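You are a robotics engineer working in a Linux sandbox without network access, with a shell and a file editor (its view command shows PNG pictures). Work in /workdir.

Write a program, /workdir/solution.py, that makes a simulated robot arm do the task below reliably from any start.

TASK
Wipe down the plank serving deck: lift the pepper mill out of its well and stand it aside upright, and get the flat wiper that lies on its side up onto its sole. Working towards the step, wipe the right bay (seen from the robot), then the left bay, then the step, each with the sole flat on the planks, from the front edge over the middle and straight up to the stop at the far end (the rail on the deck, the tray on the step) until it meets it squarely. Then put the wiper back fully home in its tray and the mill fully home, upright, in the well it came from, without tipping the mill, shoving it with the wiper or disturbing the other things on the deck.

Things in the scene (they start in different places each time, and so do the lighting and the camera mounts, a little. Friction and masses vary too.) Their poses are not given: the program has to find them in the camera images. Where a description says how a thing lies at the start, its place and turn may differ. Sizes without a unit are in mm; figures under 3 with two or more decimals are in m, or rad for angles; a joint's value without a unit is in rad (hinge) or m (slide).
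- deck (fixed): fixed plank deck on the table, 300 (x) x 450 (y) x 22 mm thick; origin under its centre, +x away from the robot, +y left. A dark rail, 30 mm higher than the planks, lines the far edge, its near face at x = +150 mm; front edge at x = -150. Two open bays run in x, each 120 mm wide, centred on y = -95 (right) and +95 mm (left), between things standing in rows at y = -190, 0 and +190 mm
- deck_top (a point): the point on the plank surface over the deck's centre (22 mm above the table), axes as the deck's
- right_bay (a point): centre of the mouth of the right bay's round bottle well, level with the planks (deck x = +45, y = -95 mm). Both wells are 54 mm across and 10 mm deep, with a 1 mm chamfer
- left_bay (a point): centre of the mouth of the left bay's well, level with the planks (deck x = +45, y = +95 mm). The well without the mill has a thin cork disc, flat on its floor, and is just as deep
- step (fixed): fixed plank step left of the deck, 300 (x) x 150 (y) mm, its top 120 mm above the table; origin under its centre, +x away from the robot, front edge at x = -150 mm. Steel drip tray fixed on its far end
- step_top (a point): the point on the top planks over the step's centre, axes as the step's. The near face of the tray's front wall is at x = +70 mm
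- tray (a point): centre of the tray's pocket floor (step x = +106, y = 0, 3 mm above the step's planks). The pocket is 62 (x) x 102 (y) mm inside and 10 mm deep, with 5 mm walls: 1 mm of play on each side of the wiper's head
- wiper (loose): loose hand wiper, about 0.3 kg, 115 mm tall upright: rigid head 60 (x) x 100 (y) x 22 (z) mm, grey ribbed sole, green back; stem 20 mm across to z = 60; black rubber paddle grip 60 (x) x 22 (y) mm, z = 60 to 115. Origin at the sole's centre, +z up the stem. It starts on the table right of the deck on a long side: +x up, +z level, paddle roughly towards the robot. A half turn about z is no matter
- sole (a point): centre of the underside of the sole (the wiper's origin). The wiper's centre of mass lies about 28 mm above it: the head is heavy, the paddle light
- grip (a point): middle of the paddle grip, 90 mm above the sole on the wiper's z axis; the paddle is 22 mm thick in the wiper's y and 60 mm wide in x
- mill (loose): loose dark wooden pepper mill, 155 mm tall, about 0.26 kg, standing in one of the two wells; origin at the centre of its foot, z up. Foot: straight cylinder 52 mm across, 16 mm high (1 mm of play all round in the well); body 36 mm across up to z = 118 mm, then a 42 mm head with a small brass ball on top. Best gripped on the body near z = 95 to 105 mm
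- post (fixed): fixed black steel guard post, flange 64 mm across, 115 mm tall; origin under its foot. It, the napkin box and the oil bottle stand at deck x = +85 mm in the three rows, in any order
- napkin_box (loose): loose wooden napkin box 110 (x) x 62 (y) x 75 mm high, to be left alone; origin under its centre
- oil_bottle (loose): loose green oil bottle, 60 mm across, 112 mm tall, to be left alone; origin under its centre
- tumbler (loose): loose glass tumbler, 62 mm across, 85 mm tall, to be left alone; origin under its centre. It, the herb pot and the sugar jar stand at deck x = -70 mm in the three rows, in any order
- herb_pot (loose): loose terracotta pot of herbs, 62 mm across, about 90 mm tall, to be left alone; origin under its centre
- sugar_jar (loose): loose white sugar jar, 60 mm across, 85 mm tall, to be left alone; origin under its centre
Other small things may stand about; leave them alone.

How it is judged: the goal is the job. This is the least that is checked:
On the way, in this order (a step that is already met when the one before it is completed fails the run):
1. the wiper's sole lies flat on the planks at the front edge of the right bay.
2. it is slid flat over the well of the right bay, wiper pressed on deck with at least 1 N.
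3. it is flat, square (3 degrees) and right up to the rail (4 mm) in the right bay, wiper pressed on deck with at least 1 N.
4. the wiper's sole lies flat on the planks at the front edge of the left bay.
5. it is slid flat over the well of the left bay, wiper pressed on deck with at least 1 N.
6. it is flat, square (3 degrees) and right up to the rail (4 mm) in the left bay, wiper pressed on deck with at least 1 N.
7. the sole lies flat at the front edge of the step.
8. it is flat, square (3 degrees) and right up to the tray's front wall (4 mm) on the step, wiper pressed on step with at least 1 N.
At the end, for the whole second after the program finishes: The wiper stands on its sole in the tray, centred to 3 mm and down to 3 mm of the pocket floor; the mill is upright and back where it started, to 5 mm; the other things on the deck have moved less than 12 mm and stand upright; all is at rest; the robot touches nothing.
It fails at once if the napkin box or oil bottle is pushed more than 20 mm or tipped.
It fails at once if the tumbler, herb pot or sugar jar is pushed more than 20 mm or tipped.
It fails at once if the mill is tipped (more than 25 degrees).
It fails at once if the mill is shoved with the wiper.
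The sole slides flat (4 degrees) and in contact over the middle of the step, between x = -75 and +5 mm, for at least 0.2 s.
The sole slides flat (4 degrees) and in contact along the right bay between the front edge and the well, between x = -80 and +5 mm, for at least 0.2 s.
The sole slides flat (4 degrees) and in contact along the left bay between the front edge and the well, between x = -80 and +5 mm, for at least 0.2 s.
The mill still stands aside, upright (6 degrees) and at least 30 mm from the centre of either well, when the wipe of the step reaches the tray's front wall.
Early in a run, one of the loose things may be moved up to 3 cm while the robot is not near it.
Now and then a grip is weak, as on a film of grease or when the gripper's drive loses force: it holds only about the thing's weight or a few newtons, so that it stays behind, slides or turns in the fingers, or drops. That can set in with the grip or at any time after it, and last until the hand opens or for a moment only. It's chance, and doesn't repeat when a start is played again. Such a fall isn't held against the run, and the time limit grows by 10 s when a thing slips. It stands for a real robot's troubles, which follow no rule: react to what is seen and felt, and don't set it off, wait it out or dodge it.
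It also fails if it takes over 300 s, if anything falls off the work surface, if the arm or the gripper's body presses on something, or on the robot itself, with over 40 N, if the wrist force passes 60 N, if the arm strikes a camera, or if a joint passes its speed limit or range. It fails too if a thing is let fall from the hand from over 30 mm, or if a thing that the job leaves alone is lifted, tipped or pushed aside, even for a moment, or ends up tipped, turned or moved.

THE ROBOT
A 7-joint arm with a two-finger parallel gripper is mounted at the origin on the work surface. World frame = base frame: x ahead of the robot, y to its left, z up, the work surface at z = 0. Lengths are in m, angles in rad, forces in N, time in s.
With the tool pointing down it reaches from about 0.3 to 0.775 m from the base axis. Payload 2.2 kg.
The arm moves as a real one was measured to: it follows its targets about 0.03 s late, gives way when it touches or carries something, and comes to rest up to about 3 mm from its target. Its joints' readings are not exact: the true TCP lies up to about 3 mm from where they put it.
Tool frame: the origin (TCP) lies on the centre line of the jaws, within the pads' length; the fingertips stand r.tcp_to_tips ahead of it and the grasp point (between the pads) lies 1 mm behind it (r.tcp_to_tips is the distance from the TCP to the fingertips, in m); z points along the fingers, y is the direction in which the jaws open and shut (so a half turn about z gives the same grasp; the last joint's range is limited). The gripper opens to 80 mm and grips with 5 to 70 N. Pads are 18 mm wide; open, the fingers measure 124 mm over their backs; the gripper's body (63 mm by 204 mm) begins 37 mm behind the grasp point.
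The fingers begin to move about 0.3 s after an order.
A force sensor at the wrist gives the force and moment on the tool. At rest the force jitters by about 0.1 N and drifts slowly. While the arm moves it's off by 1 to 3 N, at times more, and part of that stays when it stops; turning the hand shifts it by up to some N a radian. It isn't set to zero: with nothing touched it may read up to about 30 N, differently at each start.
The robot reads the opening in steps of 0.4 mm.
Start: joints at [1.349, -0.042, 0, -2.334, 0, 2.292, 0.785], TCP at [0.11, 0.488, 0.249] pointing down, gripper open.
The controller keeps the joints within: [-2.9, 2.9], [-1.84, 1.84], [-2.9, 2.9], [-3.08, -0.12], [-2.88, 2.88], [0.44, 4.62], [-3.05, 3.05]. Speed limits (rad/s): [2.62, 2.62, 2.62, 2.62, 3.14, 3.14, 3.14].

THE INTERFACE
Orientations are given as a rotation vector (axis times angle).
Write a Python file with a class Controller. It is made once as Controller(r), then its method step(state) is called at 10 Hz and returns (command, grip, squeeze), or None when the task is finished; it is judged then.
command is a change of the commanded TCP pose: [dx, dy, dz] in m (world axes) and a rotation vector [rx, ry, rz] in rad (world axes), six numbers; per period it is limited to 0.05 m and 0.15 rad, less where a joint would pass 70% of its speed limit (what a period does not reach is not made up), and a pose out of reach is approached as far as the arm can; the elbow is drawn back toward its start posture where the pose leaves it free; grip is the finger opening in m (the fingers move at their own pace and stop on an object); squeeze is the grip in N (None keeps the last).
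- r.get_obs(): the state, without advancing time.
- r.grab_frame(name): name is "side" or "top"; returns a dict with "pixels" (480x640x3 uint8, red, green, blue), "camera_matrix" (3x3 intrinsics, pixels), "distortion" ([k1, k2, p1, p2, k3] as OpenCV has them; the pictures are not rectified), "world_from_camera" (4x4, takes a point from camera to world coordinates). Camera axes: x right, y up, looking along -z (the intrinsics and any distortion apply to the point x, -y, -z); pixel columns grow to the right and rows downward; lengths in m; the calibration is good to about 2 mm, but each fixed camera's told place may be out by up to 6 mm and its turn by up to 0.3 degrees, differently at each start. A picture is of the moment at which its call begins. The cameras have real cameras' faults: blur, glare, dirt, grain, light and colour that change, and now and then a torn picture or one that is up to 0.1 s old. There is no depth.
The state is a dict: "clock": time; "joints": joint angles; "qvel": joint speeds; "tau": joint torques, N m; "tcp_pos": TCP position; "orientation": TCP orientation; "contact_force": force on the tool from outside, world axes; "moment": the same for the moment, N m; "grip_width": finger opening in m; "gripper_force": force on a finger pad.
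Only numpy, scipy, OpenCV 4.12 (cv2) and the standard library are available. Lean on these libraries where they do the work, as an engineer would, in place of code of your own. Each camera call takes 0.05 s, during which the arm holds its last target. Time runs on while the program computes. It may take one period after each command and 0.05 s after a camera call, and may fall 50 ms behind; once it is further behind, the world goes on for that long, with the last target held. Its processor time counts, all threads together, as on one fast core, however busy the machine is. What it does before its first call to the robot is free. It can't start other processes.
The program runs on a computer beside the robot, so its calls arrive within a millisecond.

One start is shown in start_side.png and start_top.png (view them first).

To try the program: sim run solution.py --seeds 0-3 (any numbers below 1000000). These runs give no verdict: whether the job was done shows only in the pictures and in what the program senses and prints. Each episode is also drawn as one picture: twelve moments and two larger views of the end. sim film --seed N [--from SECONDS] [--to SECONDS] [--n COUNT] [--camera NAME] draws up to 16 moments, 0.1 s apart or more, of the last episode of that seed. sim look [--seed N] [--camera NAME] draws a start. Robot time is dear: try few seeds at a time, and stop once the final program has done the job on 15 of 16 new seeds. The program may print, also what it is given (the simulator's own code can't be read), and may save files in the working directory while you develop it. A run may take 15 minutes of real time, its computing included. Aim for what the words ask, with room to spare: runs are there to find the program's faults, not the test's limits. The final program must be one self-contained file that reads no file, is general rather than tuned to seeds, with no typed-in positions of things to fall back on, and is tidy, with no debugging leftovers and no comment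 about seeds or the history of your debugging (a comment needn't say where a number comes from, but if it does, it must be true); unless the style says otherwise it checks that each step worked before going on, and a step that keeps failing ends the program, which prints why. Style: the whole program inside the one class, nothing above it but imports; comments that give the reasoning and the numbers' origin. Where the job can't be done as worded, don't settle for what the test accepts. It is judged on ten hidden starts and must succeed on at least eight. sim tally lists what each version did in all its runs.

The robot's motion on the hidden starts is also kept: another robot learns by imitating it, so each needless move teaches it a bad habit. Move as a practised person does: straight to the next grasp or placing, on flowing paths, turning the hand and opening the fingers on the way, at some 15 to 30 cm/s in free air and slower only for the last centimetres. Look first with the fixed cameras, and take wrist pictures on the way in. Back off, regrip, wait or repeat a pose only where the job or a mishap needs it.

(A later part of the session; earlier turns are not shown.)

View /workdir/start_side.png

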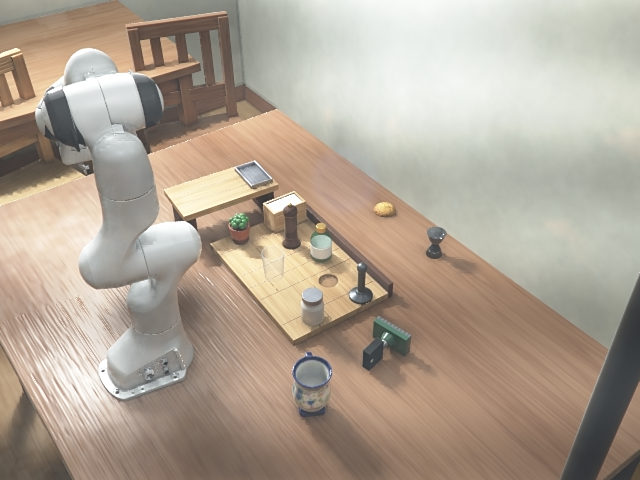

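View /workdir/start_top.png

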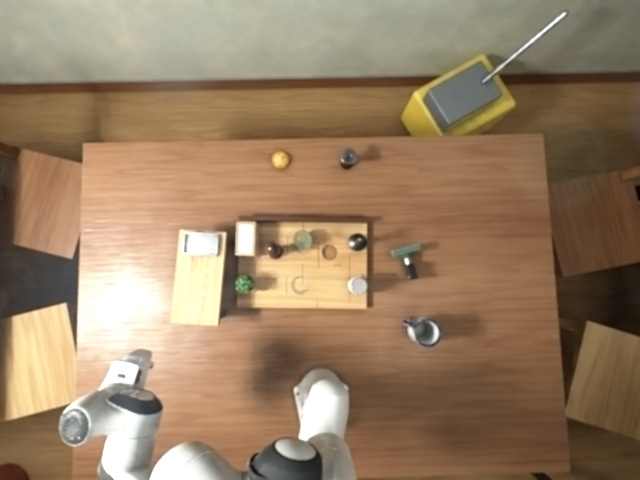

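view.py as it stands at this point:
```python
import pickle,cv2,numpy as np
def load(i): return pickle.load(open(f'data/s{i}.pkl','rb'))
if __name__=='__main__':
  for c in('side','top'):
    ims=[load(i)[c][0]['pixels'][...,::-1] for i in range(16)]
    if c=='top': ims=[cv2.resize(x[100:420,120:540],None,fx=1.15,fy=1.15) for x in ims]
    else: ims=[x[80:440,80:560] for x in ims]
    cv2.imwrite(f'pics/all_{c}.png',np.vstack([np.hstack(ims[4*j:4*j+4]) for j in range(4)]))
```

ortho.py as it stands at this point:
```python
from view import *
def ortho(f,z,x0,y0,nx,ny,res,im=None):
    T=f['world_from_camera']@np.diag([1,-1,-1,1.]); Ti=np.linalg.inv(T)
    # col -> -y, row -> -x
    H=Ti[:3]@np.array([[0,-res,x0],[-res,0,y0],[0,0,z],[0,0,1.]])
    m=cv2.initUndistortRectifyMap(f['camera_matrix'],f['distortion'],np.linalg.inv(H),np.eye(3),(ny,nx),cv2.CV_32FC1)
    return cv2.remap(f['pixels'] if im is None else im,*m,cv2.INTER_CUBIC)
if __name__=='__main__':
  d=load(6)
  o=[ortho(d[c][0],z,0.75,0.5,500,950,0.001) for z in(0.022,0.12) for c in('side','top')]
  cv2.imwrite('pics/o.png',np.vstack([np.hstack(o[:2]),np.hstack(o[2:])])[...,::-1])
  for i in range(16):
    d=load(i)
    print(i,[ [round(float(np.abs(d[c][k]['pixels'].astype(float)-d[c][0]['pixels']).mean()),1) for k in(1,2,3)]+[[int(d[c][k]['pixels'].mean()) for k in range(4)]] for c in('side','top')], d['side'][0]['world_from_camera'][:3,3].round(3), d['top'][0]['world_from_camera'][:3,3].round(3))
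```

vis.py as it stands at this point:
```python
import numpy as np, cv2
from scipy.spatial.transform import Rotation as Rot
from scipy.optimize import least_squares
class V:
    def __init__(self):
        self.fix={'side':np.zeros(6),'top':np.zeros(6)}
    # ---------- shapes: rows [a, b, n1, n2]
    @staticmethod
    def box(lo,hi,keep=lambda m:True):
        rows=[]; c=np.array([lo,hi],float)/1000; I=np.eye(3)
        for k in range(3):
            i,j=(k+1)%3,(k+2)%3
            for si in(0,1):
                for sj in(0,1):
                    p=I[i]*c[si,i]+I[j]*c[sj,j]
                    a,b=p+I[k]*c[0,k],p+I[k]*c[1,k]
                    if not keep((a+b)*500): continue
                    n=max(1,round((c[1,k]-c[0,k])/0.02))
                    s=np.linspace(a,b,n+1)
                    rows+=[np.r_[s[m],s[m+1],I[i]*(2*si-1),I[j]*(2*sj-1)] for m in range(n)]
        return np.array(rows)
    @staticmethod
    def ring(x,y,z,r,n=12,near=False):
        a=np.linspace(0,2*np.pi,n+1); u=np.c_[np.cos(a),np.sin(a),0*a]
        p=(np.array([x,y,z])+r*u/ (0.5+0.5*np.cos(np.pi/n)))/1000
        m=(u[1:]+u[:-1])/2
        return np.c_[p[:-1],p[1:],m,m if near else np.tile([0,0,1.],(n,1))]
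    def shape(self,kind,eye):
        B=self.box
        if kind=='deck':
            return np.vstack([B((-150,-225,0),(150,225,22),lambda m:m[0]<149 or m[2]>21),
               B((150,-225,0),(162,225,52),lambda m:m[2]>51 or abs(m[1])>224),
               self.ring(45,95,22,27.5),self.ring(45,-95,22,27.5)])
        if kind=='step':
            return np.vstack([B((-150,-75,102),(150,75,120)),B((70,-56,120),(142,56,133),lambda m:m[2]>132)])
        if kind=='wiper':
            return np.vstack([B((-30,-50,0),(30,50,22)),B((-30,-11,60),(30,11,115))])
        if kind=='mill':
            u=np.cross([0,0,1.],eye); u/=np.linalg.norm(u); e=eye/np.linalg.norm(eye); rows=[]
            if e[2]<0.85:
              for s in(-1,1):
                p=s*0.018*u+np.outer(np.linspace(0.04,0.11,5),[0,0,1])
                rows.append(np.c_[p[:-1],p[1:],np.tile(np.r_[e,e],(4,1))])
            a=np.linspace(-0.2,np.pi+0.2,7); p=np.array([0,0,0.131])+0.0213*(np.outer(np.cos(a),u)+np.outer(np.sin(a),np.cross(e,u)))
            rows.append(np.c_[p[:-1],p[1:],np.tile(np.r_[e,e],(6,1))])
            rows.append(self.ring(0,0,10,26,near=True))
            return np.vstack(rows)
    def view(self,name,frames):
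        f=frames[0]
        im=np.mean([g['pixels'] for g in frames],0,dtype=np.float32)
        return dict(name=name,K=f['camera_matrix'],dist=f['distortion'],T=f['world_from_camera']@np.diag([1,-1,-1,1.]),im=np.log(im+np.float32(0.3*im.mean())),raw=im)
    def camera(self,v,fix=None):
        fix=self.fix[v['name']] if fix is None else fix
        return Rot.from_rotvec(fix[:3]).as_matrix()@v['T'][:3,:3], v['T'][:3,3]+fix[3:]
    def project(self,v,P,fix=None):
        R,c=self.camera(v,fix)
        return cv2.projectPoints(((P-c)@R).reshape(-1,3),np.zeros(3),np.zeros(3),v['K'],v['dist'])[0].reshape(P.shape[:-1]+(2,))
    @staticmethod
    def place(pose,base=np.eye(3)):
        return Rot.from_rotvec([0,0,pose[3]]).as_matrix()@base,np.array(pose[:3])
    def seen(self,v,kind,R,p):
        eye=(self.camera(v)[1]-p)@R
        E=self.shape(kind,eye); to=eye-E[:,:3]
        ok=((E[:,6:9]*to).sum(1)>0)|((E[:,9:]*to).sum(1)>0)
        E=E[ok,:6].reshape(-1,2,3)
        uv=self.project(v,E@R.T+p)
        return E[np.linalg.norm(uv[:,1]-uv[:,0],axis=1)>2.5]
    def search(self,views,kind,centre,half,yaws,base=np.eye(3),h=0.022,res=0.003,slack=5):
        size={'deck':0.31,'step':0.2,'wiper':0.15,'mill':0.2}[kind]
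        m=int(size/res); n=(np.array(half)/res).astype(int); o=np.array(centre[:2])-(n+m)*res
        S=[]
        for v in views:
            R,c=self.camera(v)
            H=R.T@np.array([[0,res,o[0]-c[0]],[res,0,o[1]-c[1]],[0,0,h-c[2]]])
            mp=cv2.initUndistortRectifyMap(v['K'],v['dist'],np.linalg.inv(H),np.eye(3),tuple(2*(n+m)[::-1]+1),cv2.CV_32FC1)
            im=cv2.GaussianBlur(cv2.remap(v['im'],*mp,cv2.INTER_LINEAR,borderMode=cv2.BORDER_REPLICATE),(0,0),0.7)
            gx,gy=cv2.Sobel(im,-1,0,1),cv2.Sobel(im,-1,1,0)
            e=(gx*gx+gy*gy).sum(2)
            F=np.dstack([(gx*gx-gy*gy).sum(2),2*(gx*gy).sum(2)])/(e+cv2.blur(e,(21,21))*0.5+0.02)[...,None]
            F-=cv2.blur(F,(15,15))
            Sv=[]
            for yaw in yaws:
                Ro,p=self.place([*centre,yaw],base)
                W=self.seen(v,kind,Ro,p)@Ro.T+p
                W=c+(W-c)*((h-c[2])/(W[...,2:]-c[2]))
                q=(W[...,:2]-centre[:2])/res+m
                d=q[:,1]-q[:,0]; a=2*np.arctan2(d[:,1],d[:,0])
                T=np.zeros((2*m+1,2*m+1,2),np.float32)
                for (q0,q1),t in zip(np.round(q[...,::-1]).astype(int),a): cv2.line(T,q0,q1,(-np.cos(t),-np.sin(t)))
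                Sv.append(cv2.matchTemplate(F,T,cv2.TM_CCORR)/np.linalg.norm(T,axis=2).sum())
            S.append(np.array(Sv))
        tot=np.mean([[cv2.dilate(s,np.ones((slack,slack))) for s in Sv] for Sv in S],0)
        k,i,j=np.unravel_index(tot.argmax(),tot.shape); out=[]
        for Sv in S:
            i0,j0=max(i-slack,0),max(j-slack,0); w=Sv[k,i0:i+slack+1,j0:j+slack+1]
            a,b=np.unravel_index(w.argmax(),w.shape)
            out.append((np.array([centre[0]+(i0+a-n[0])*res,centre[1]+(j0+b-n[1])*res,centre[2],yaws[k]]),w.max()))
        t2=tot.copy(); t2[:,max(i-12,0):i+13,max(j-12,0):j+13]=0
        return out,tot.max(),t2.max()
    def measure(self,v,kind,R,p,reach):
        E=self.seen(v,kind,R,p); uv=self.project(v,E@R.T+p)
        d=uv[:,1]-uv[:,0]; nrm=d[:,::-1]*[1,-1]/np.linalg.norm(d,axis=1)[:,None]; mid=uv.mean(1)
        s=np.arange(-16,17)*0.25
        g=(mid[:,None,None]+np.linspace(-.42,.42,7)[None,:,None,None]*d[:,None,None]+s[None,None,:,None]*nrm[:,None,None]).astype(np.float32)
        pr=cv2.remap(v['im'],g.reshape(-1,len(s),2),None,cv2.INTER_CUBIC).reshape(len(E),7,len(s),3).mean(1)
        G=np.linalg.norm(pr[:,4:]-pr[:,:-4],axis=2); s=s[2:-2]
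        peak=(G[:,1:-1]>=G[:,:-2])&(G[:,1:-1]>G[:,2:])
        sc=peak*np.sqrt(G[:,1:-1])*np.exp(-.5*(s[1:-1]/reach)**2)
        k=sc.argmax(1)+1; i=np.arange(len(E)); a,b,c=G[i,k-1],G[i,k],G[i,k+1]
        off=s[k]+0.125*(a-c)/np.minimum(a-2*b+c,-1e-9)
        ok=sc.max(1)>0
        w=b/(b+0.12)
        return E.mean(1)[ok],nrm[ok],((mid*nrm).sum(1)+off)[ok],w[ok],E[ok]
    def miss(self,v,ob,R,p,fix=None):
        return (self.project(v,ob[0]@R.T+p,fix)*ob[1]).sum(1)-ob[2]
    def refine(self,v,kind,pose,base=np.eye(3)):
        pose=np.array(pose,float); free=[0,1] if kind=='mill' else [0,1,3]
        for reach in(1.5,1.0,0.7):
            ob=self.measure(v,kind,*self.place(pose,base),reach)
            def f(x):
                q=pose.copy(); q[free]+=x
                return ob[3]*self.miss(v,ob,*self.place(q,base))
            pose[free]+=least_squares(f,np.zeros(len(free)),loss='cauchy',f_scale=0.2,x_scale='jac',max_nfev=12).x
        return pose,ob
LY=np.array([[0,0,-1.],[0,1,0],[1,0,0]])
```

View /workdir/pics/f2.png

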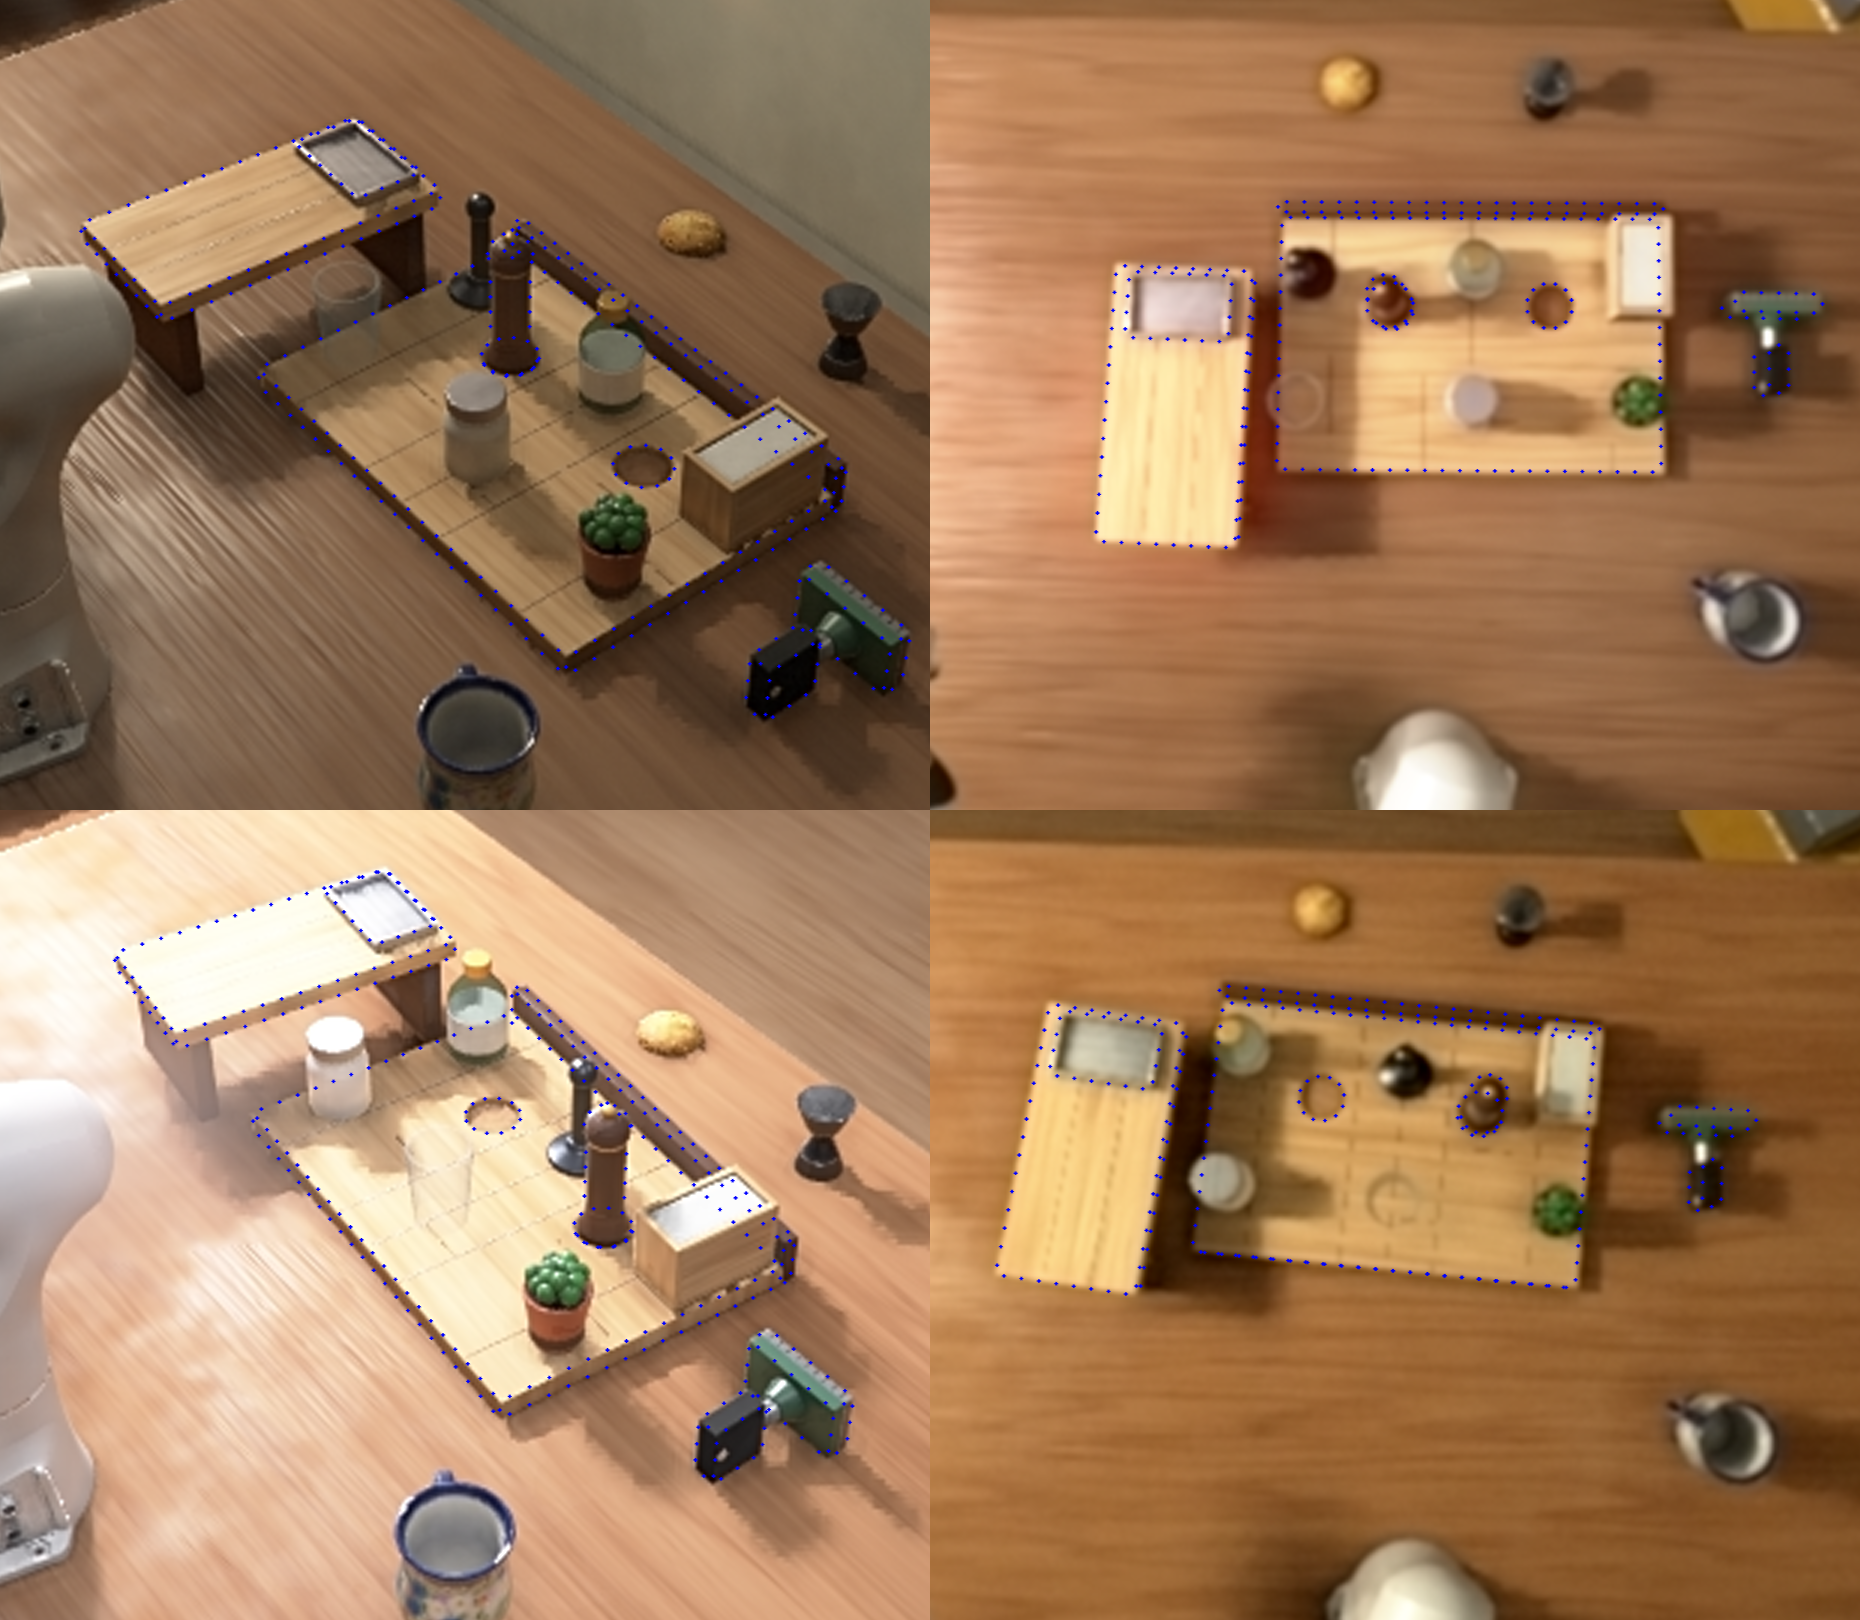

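```bash
cd /workdir; cat > t2.py <<'E'
from vis import *; from view import load; import pickle
from ortho import ortho
res=pickle.load(open('res.pkl','rb'))
from collections import defaultdict
acc=defaultdict(list); O={'side':[],'top':[]}
for i in range(16):
    d=load(i); s=V(); vs=[s.view(c,d[c]) for c in('side','top')]
    for j,v in enumerate(vs):
        O[v['name']].append(ortho(d[v['name']][0],0.0,0.2,0.2,800,800,0.0005,v['raw']/v['raw'].mean()*110))
        for k in res[i]:
            pose,ob=res[i][k][j]; R,p=s.place(pose,LY if k=='wiper' else np.eye(3))
            r=s.miss(v,ob,R,p)
            for e,n,x,w in zip(ob[4],ob[1],r,ob[3]):
                c=np.abs(e[0]-e[1])<1e-6
                key=tuple('%d'%round(a*1000) if b else '*' for a,b in zip(e[0],c))
                out=np.sign(n@(s.project(v,e.mean(0)[None]@R.T+p)[0]-s.project(v,(np.array([[0,0,{'deck':.011,'step':.11,'wiper':.011 if e[0,2]<.04 else .09,'mill':.07}[k]]]))@R.T+p)[0]))
                acc[v['name'],k,key].append((-x*out,w))
for k in sorted(acc):
    a=np.array(acc[k])
    if len(a)>20: print(k,len(a),'out %.2f mad %.2f w %.2f'%(np.median(a[:,0]),np.median(abs(a[:,0]-np.median(a[:,0]))),a[:,1].mean()))
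cv2.imwrite('pics/o.png',np.vstack([np.hstack([np.mean(O[c],0) for c in O]),np.hstack([O[c][6] for c in O])])[...,::-1])
E
python3 t2.py
```

View /workdir/pics/o.png

```text
('side', 'deck', ('*', '*', '22')) 384 out -0.07 mad 0.27 w 0.77
('side', 'deck', ('*', '-225', '0')) 256 out 0.03 mad 0.18 w 0.66
('side', 'deck', ('*', '-225', '22')) 240 out 0.03 mad 0.11 w 0.80
('side', 'deck', ('*', '225', '22')) 240 out 0.16 mad 0.36 w 0.61
('side', 'deck', ('-150', '*', '0')) 352 out -0.04 mad 0.18 w 0.66
('side', 'deck', ('-150', '*', '22')) 352 out 0.10 mad 0.13 w 0.84
('side', 'deck', ('150', '*', '22')) 352 out -0.00 mad 0.22 w 0.68
('side', 'deck', ('150', '*', '52')) 352 out -0.13 mad 0.25 w 0.71
('side', 'deck', ('150', '-225', '*')) 48 out -0.16 mad 0.21 w 0.67
('side', 'deck', ('150', '225', '*')) 48 out 0.07 mad 0.47 w 0.65
('side', 'deck', ('162', '*', '52')) 352 out 0.43 mad 0.24 w 0.70
('side', 'deck', ('162', '-225', '*')) 48 out 0.27 mad 0.11 w 0.89
('side', 'mill', ('*', '*', '*')) 96 out -0.13 mad 0.26 w 0.75
('side', 'mill', ('*', '*', '10')) 96 out -0.02 mad 0.15 w 0.88
('side', 'mill', ('-14', '11', '*')) 24 out -0.25 mad 0.41 w 0.76
('side', 'mill', ('-15', '10', '*')) 28 out -0.49 mad 0.33 w 0.79
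('side', 'mill', ('14', '-11', '*')) 24 out -0.11 mad 0.09 w 0.90
('side', 'mill', ('15', '-10', '*')) 28 out -0.55 mad 0.30 w 0.76
('side', 'step', ('*', '-56', '133')) 64 out 0.16 mad 0.15 w 0.84
('side', 'step', ('*', '-75', '102')) 240 out 0.18 mad 0.14 w 0.78
('side', 'step', ('*', '-75', '120')) 240 out -0.01 mad 0.05 w 0.85
('side', 'step', ('*', '56', '133')) 64 out 0.34 mad 0.40 w 0.75
('side', 'step', ('*', '75', '120')) 240 out 0.25 mad 0.22 w 0.66
('side', 'step', ('-150', '*', '102')) 128 out -0.08 mad 0.16 w 0.75
('side', 'step', ('-150', '*', '120')) 128 out -0.04 mad 0.12 w 0.82
('side', 'step', ('142', '*', '133')) 96 out -0.03 mad 0.35 w 0.73
('side', 'step', ('150', '*', '120')) 128 out 0.05 mad 0.31 w 0.72
('side', 'step', ('70', '*', '133')) 96 out -0.25 mad 0.18 w 0.85
('side', 'wiper', ('*', '-11', '115')) 48 out 0.16 mad 0.27 w 0.66
('side', 'wiper', ('*', '-11', '60')) 48 out -0.17 mad 0.15 w 0.87
('side', 'wiper', ('*', '-50', '0')) 48 out -0.11 mad 0.07 w 0.81
('side', 'wiper', ('*', '-50', '22')) 48 out 0.17 mad 0.38 w 0.50
('side', 'wiper', ('*', '11', '115')) 48 out -0.60 mad 0.20 w 0.90
('side', 'wiper', ('*', '50', '22')) 48 out -0.33 mad 0.17 w 0.76
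('side', 'wiper', ('-30', '*', '22')) 80 out -0.13 mad 0.20 w 0.69
('side', 'wiper', ('-30', '-11', '*')) 48 out -0.07 mad 0.08 w 0.86
('side', 'wiper', ('30', '*', '0')) 80 out 0.19 mad 0.14 w 0.67
('side', 'wiper', ('30', '*', '22')) 80 out -0.18 mad 0.10 w 0.86
('side', 'wiper', ('30', '-11', '*')) 48 out 0.01 mad 0.11 w 0.84
('side', 'wiper', ('30', '11', '*')) 48 out -0.48 mad 0.14 w 0.81
('top', 'deck', ('*', '*', '22')) 384 out 0.01 mad 0.42 w 0.72
('top', 'deck', ('*', '-225', '22')) 240 out 0.31 mad 0.27 w 0.76
('top', 'deck', ('*', '225', '22')) 239 out 0.37 mad 0.35 w 0.64
('top', 'deck', ('-150', '*', '0')) 44 out -0.01 mad 0.07 w 0.79
('top', 'deck', ('-150', '*', '22')) 352 out 0.40 mad 0.30 w 0.78
('top', 'deck', ('150', '*', '22')) 352 out -0.01 mad 0.24 w 0.71
('top', 'deck', ('150', '*', '52')) 352 out 0.13 mad 0.35 w 0.64
('top', 'deck', ('162', '*', '52')) 352 out 0.56 mad 0.34 w 0.56
('top', 'mill', ('*', '*', '*')) 96 out -0.52 mad 0.43 w 0.69
('top', 'mill', ('*', '*', '10')) 89 out -0.21 mad 0.28 w 0.79
('top', 'step', ('*', '-56', '133')) 64 out 0.20 mad 0.28 w 0.70
('top', 'step', ('*', '-75', '102')) 240 out -0.08 mad 0.23 w 0.80
('top', 'step', ('*', '-75', '120')) 240 out 1.20 mad 0.24 w 0.80
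('top', 'step', ('*', '56', '133')) 64 out 0.14 mad 0.78 w 0.51
('top', 'step', ('*', '75', '120')) 240 out 0.19 mad 0.20 w 0.62
('top', 'step', ('-150', '*', '120')) 128 out 0.06 mad 0.12 w 0.67
('top', 'step', ('142', '*', '133')) 96 out -0.70 mad 0.57 w 0.51
('top', 'step', ('150', '*', '120')) 128 out 0.36 mad 0.37 w 0.59
('top', 'step', ('70', '*', '133')) 96 out -0.01 mad 0.39 w 0.58
('top', 'wiper', ('-30', '*', '22')) 80 out -0.47 mad 0.67 w 0.59
('top', 'wiper', ('-30', '11', '*')) 48 out -0.16 mad 0.31 w 0.63
('top', 'wiper', ('30', '*', '0')) 80 out 0.20 mad 0.16 w 0.54
('top', 'wiper', ('30', '*', '22')) 80 out 0.16 mad 0.20 w 0.67
('top', 'wiper', ('30', '-11', '*')) 48 out -0.06 mad 0.10 w 0.68
('top', 'wiper', ('30', '11', '*')) 48 out -0.31 mad 0.56 w 0.66
[ WARN:0@1.280] global loadsave.cpp:1063 imwrite_ Unsupported depth image for selected encoder is fallbacked to CV_8U.
```

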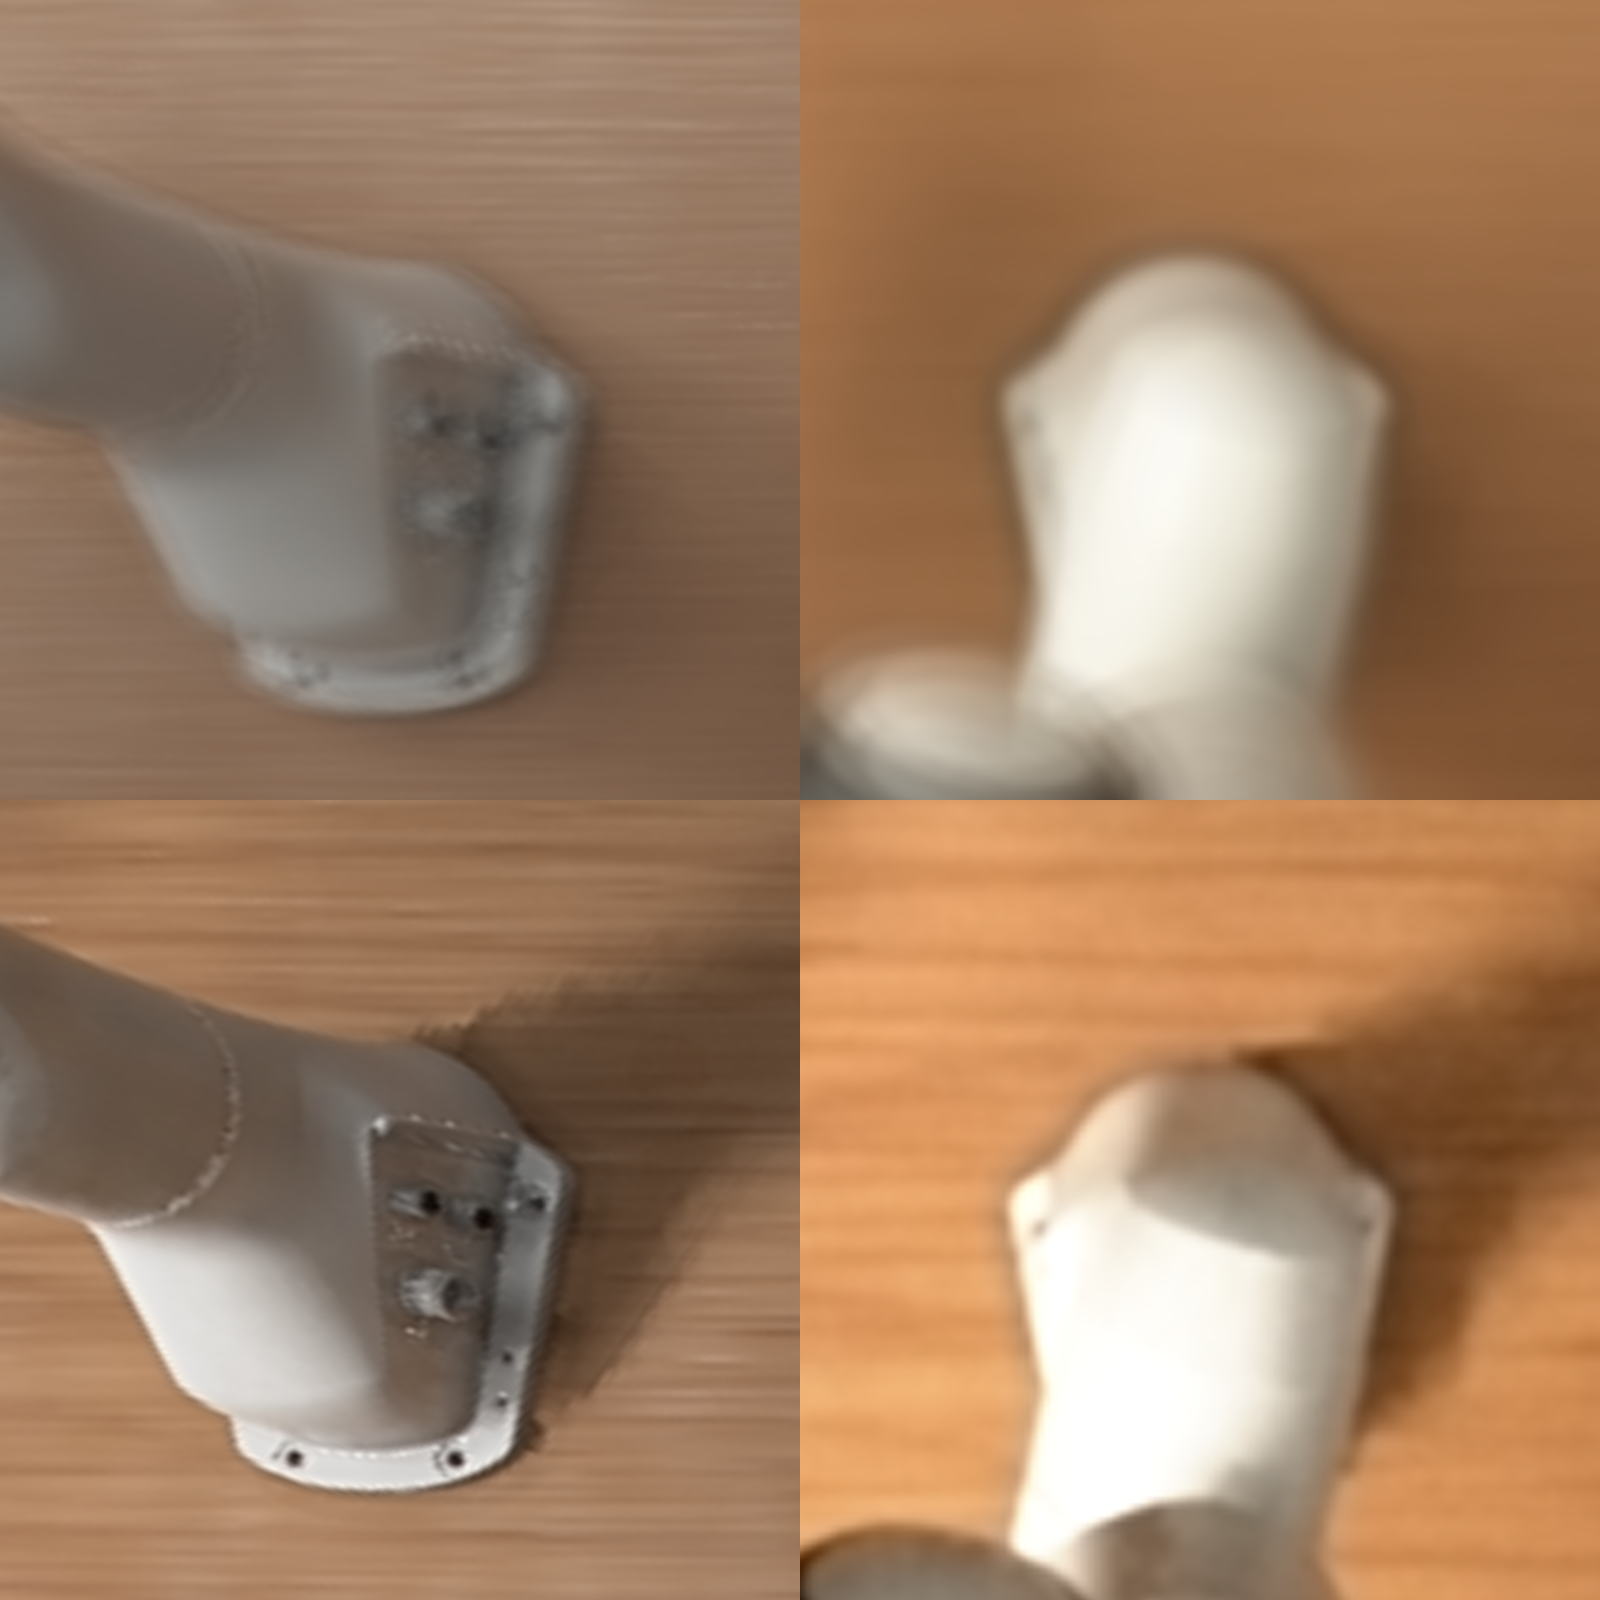

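```bash
cd /workdir; cat > t3.py <<'E'
from vis import *; from view import load; import pickle
from ortho import ortho
O={'side':[],'top':[]}
for i in range(16):
    d=load(i); s=V()
    for c in O:
        v=s.view(c,d[c]); O[c].append(ortho(d[c][0],0.0,0.1,0.15,600,600,0.0005,v['raw']/v['raw'].mean()*110))
out=[]
for c in O:
    g=[cv2.GaussianBlur(np.log(o[...,2].clip(0)+20)-0.6*np.log(o[...,0].clip(0)+20),(0,0),2) for o in O[c]]; g=[x-cv2.GaussianBlur(x,(0,0),12) for x in g]
    sh=np.zeros((16,2))
    W=lambda x,t:cv2.warpAffine(x,np.float32([[1,0,-t[0]],[0,1,-t[1]]]),(600,600),borderMode=1)
    sl=(slice(100,550),slice(260,540)) if c=='side' else (slice(35,300),slice(60,540))
    for it in range(4):
        ref=np.mean([W(x,t) for x,t in zip(g,sh)],0)
        for k,x in enumerate(g):
            m=cv2.matchTemplate(x,ref[sl],cv2.TM_CCORR); a,b=np.unravel_index(m.argmax(),m.shape); sh[k]=b-sl[1].start,a-sl[0].start
        sh-=sh.mean(0)
    print(c,(-sh[:,::-1]/2).round(1).T, sh.std(0)/2)
    im=cv2.resize(np.mean([W(x,t) for x,t in zip(O[c],sh)],0).clip(0,255).astype(np.uint8),None,fx=1.5,fy=1.5)
    for k in range(0,900,60): im[k,::4]=0; im[::4,k+0]=0
    im[300,:]=(255,0,0); im[:,450]=(255,0,0)
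    out.append(im)
cv2.imwrite('pics/o.png',np.hstack(out)[...,::-1])
E
python3 t3.py
```

View /workdir/pics/o.png

```text
side [[  1.   -2.5  -4.5  -0.5   4.5  11.5   9.   -0.5  -0.5  -6.   -4.5  -3.
    2.   -4.5  -1.   -1. ]
 [ -8.1  -0.6  -2.6   4.4  -8.1   4.4   4.9   2.9 -10.6   5.4  10.4  -1.6
    3.4   1.9  -4.6  -2.1]] [5.60377942 4.69863261]
top [[-5.4  4.1 -1.4  0.1  0.1  3.6 -2.9  1.6 -2.9  7.1  0.6  7.6 -7.9  1.1
  -3.9 -1.4]
 [ 4.9  1.4  3.4 -0.1 -5.6 -0.6 -3.6 -4.1 -6.1  2.4  1.4  3.4 -3.1  3.9
   1.4  0.4]] [3.37673566 4.10494652]
```

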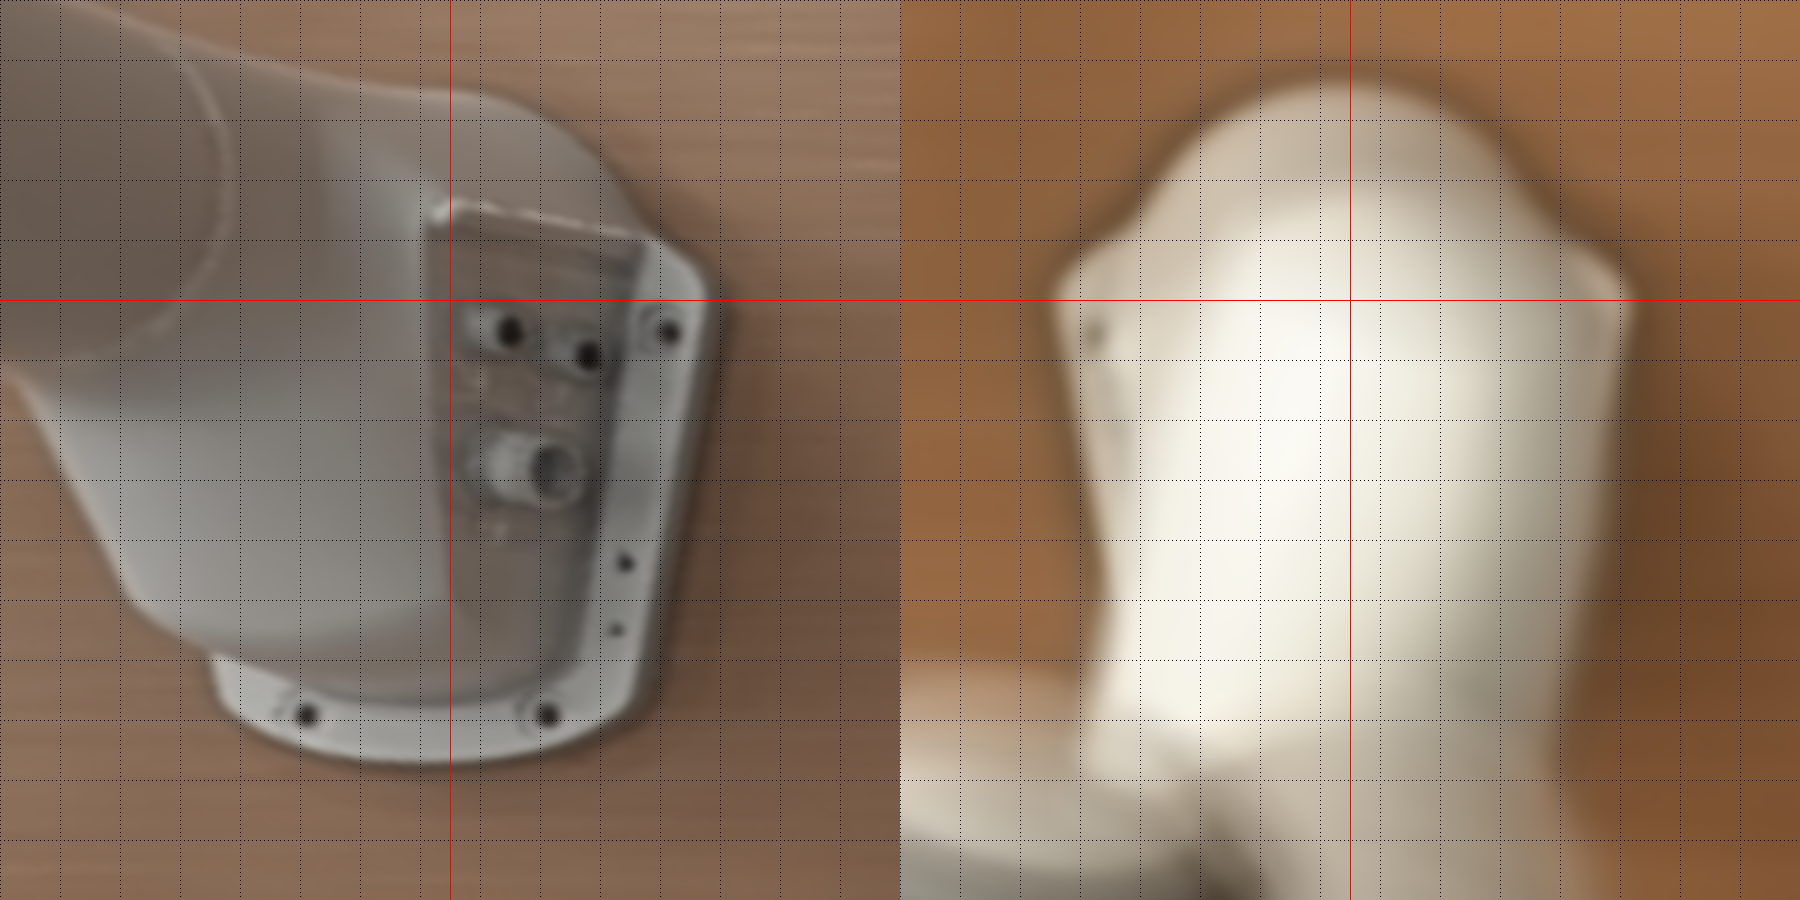

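```bash
cd /workdir; python3 - <<'E'
s=open('vis.py').read()
s=s.replace("        if kind=='wiper':","""        if kind=='foot':
            half=self.half
            p=np.vstack([half,half[-2::-1]*[1,-1]]); p=np.c_[p,np.full(len(p),10)]/1000
            m=(p[1:]+p[:-1])/2
            ok=m[:,0]>-0.085 if eye[2]>0.9*np.linalg.norm(eye) else (m[:,0]<-0.135)|(m[:,0]<0.02)&(m[:,1]*eye[1]>0)
            return np.c_[p[:-1],p[1:],np.tile([0,0,1,0,0,1],(len(m),1))][ok]
        if kind=='wiper':""")
s=s.replace("    def __init__(self):\n","""    def __init__(self):
        self.half=np.array([(-156,0),(-154,24),(-148,48),(-135,70),(-108,75),(-81,80),(-54,85),(-27,90),(0,95),(13,88),(22,75),(32,67),(48,57),(63,41),(73,20),(76,0)],float)
""")
s=s.replace("'mill':0.2}","'mill':0.2,'foot':0.2}").replace("if kind=='mill' else [0,1,3]","if kind in('mill','foot') else [0,1,3]")
s=s.replace("(162,225,52)","(164,225,52)")
s=s.replace("LY=np","""    def bundle(self,views,poses,obs,usefoot=True):
        kinds=list(poses); sig=np.tile([.002]*3+[.0027]*3,2)
        def split(x):
            P={k:poses[k]+(np.insert(x[12+3*i:15+3*i],2,0)*[1,1,1,k!='mill'] if k!='foot' else 0) for i,k in enumerate(kinds)}
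            return P
        def f(x):
            P=split(x); r=[x[:12]/sig*.5,x[12:]]
            for j,v in enumerate(views):
                for k in kinds:
                    if k=='foot' and not usefoot: continue
                    ob=obs[k][j]; e=self.miss(v,ob,*self.place(P[k],LY if k=='wiper' else np.eye(3)),x[6*j:6*j+6])
                    r.append(e*ob[3]/(.8,1.5)[j]*.5)
            return np.concatenate(r)
        x=np.zeros(12+3*len(kinds)); r0=f(x); J=np.array([(f(x+1e-5*e)-r0)/1e-5 for e in np.eye(len(x))]).T
        w=np.ones(len(r0))
        for it in range(8):
            x=-np.linalg.lstsq(J*w[:,None],r0*w,rcond=None)[0]
            w[len(x):]=(1+((r0+J@x)[len(x):]/.2)**2)**-.5
        return split(x),x[:12]
LY=np""")
open('vis.py','w').write(s)
E
cat > t4.py <<'E'
from vis import *; from view import load; import time,pickle
from collections import defaultdict
np.set_printoptions(precision=1,suppress=True,linewidth=170)
res=pickle.load(open('res.pkl','rb')); acc=defaultdict(list); A=[]
for i in range(16):
    d=load(i); s=V(); vs=[s.view(c,d[c]) for c in('side','top')]
    o={k:[s.refine(v,k,res[i][k][j][0],LY if k=='wiper' else np.eye(3)) for j,v in enumerate(vs)] for k in res[i]}
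    o['foot']=[]; sc=[]
    for v in vs:
        ft,a,b=s.search([v],'foot',np.zeros(3),(.024,.024),[0],h=.01,slack=1,res=.002); o['foot'].append(s.refine(v,'foot',ft[0][0])); sc.append(round(float(a),2))
        pose,ob=o['foot'][-1]; R,p=s.place(pose)
        for e,x,w in zip(ob[4],s.miss(v,ob,R,p),ob[3]): acc[v['name'],tuple((e.mean(0)[:2]*1000).round().astype(int).tolist())].append((x,w))
    poses={k:o[k][0][0] for k in o}; poses['foot']=np.zeros(4); obs={k:[x[1] for x in o[k]] for k in o}
    t=time.process_time()
    P,x=s.bundle(vs,poses,obs); t=time.process_time()-t;Q,y=s.bundle(vs,poses,obs,False)
    m=[1e3,1e3,0,57.3]; R,p=s.place(P['deck'])
    a=np.r_[o['foot'][0][0][:2],o['foot'][1][0][:2],(P['deck']-Q['deck'])[:2],(o['deck'][1][0]-o['deck'][0][0]-o['foot'][1][0]+o['foot'][0][0])[:2]]*1e3; A.append(a)
    print(i,sc,a,'mill',(P['mill'][:3]-p)@R*1e3,'norms',np.linalg.norm(x.reshape(4,3),axis=1)*[573,1e3,573,1e3],round(t,2))
print(np.mean(A,0),np.std(A,0))
for k in acc:
    a=np.array(acc[k]); print(k,'%.2f %.2f w%.2f'%(np.median(a[:,0]),a[:,0].std(),a[:,1].mean()))
E
python3 t4.py
```

```text
0 [0.56, 0.48] [ 1.  -6.7 -5.9  7.3  1.6 -1.7  3.5  1.1] mill [44.4 93.  12. ] norms [1.3 2.5 1.8 4.6] 0.03
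1 [0.56, 0.51] [-2.8  0.9  3.9  3.8 -2.3 -1.9  5.3  0.9] mill [44.  94.9 12. ] norms [1.1 1.8 1.5 4.5] 0.02
2 [0.57, 0.39] [-4.  -2.  -1.9  5.9  1.1 -0.7  3.8 -2.5] mill [ 44.1 -95.5  12. ] norms [0.8 2.  1.  2. ] 0.02
3 [0.57, 0.4] [-1.1  5.5 -0.4  2.4  0.4 -1.2 -0.5 -3.4] mill [ 44.9 -94.2  12. ] norms [1.3 1.7 0.6 0.8] 0.02
4 [0.56, 0.4] [ 4.9 -7.1 -0.5 -3.7 -2.5  1.5  8.9  2.3] mill [43.6 94.1 12. ] norms [1.3 2.7 0.7 3.8] 0.02
5 [0.53, 0.31] [11.6  6.2  2.6  2.4 -3.7 -1.8  1.2 -2.3] mill [ 43.8 -95.4  12. ] norms [1.7 3.3 0.8 3. ] 0.02
6 [0.6, 0.46] [ 9.   5.8 -2.1 -1.1 -2.7 -0.4 -0.5 -1.2] mill [43.1 94.5 12. ] norms [1.8 3.4 0.3 1.6] 0.02
7 [0.44, 0.48] [-2.2  4.   1.1 -1.8 -0.3  0.1  2.9 -0.6] mill [ 45.  -94.7  12. ] norms [0.9 1.5 0.7 3. ] 0.02
8 [0.54, 0.41] [-0.7 -9.2 -3.2 -3.1  0.4  3.5  4.4  1.7] mill [44.8 95.2 12. ] norms [1.3 3.1 0.4 3.1] 0.03
9 [0.55, 0.47] [-5.7  6.7  7.8  4.9 -3.2 -3.1  2.6 -4.5] mill [43.9 94.7 12. ] norms [2.  3.2 2.  5.1] 0.02
10 [0.55, 0.42] [-4.5 11.8  0.3  3.5 -0.1 -3.7  2.  -0.7] mill [46.7 92.4 12. ] norms [2.2 3.4 0.8 2.1] 0.02
11 [0.56, 0.45] [-3.  -0.   7.6  5.7 -3.  -2.2  4.7  2.6] mill [ 43.8 -95.3  12. ] norms [1.  1.5 2.2 5.8] 0.02
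12 [0.58, 0.43] [ 1.9  5.  -7.4 -0.7  2.5  0.9  1.  -2.5] mill [44.2 94.  12. ] norms [1.4 2.  0.8 2.1] 0.03
13 [0.55, 0.44] [-6.   2.   0.6  6.5  1.6 -2.5 -1.8 -5.9] mill [43.5 95.2 12. ] norms [1.4 2.1 1.2 2.2] 0.02
14 [0.57, 0.44] [-2.  -6.  -3.7  3.6  1.  -0.4  3.2 -1.4] mill [44.  93.7 12. ] norms [0.5 1.6 0.7 2.9] 0.03
15 [0.59, 0.45] [-2.  -2.  -1.9  3.  -0.  -2.1  4.4  0.3] mill [ 44.1 -96.   12. ] norms [0.9 1.7 0.8 3.3] 0.03
[-0.4  0.9 -0.2  2.4 -0.6 -1.   2.8 -1. ] [4.9 5.8 4.1 3.4 1.9 1.8 2.5 2.4]
('side', (-155, 12)) 0.14 0.19 w0.85
('side', (-151, 36)) 0.10 0.18 w0.81
('side', (-142, 59)) 0.28 0.14 w0.79
('side', (17, -81)) 0.36 0.40 w0.79
('side', (6, -92)) 0.19 0.26 w0.80
('side', (-14, -92)) 0.04 0.27 w0.83
('side', (-40, -88)) 0.00 0.25 w0.82
('side', (-68, -82)) -0.01 0.25 w0.79
('side', (-94, -78)) 0.03 0.25 w0.82
('side', (-122, -73)) 0.10 0.26 w0.83
('side', (-142, -59)) -0.30 0.33 w0.85
('side', (-151, -36)) -0.23 0.30 w0.86
('side', (-155, -12)) 0.07 0.21 w0.85
('top', (-68, 82)) 0.14 0.27 w0.80
('top', (-40, 88)) 0.08 0.19 w0.78
('top', (-14, 92)) -0.00 0.17 w0.77
('top', (6, 92)) -0.62 0.13 w0.77
('top', (17, 81)) -0.76 0.23 w0.79
('top', (27, 71)) -0.32 0.17 w0.79
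('top', (40, 62)) -0.00 0.09 w0.79
('top', (56, 49)) -0.05 0.08 w0.79
('top', (68, 30)) 0.02 0.19 w0.76
('top', (74, 10)) 0.15 0.16 w0.73
('top', (74, -10)) 0.26 0.65 w0.71
('top', (68, -30)) 0.23 0.30 w0.67
('top', (56, -49)) 0.47 0.43 w0.64
('top', (40, -62)) 0.54 0.49 w0.67
('top', (27, -71)) -0.04 0.68 w0.65
('top', (17, -81)) -0.52 0.22 w0.74
('top', (6, -92)) -0.54 0.16 w0.77
('top', (-14, -92)) -0.05 0.35 w0.76
('top', (-40, -88)) -0.08 0.79 w0.75
('top', (-68, -82)) -0.60 0.98 w0.70
```

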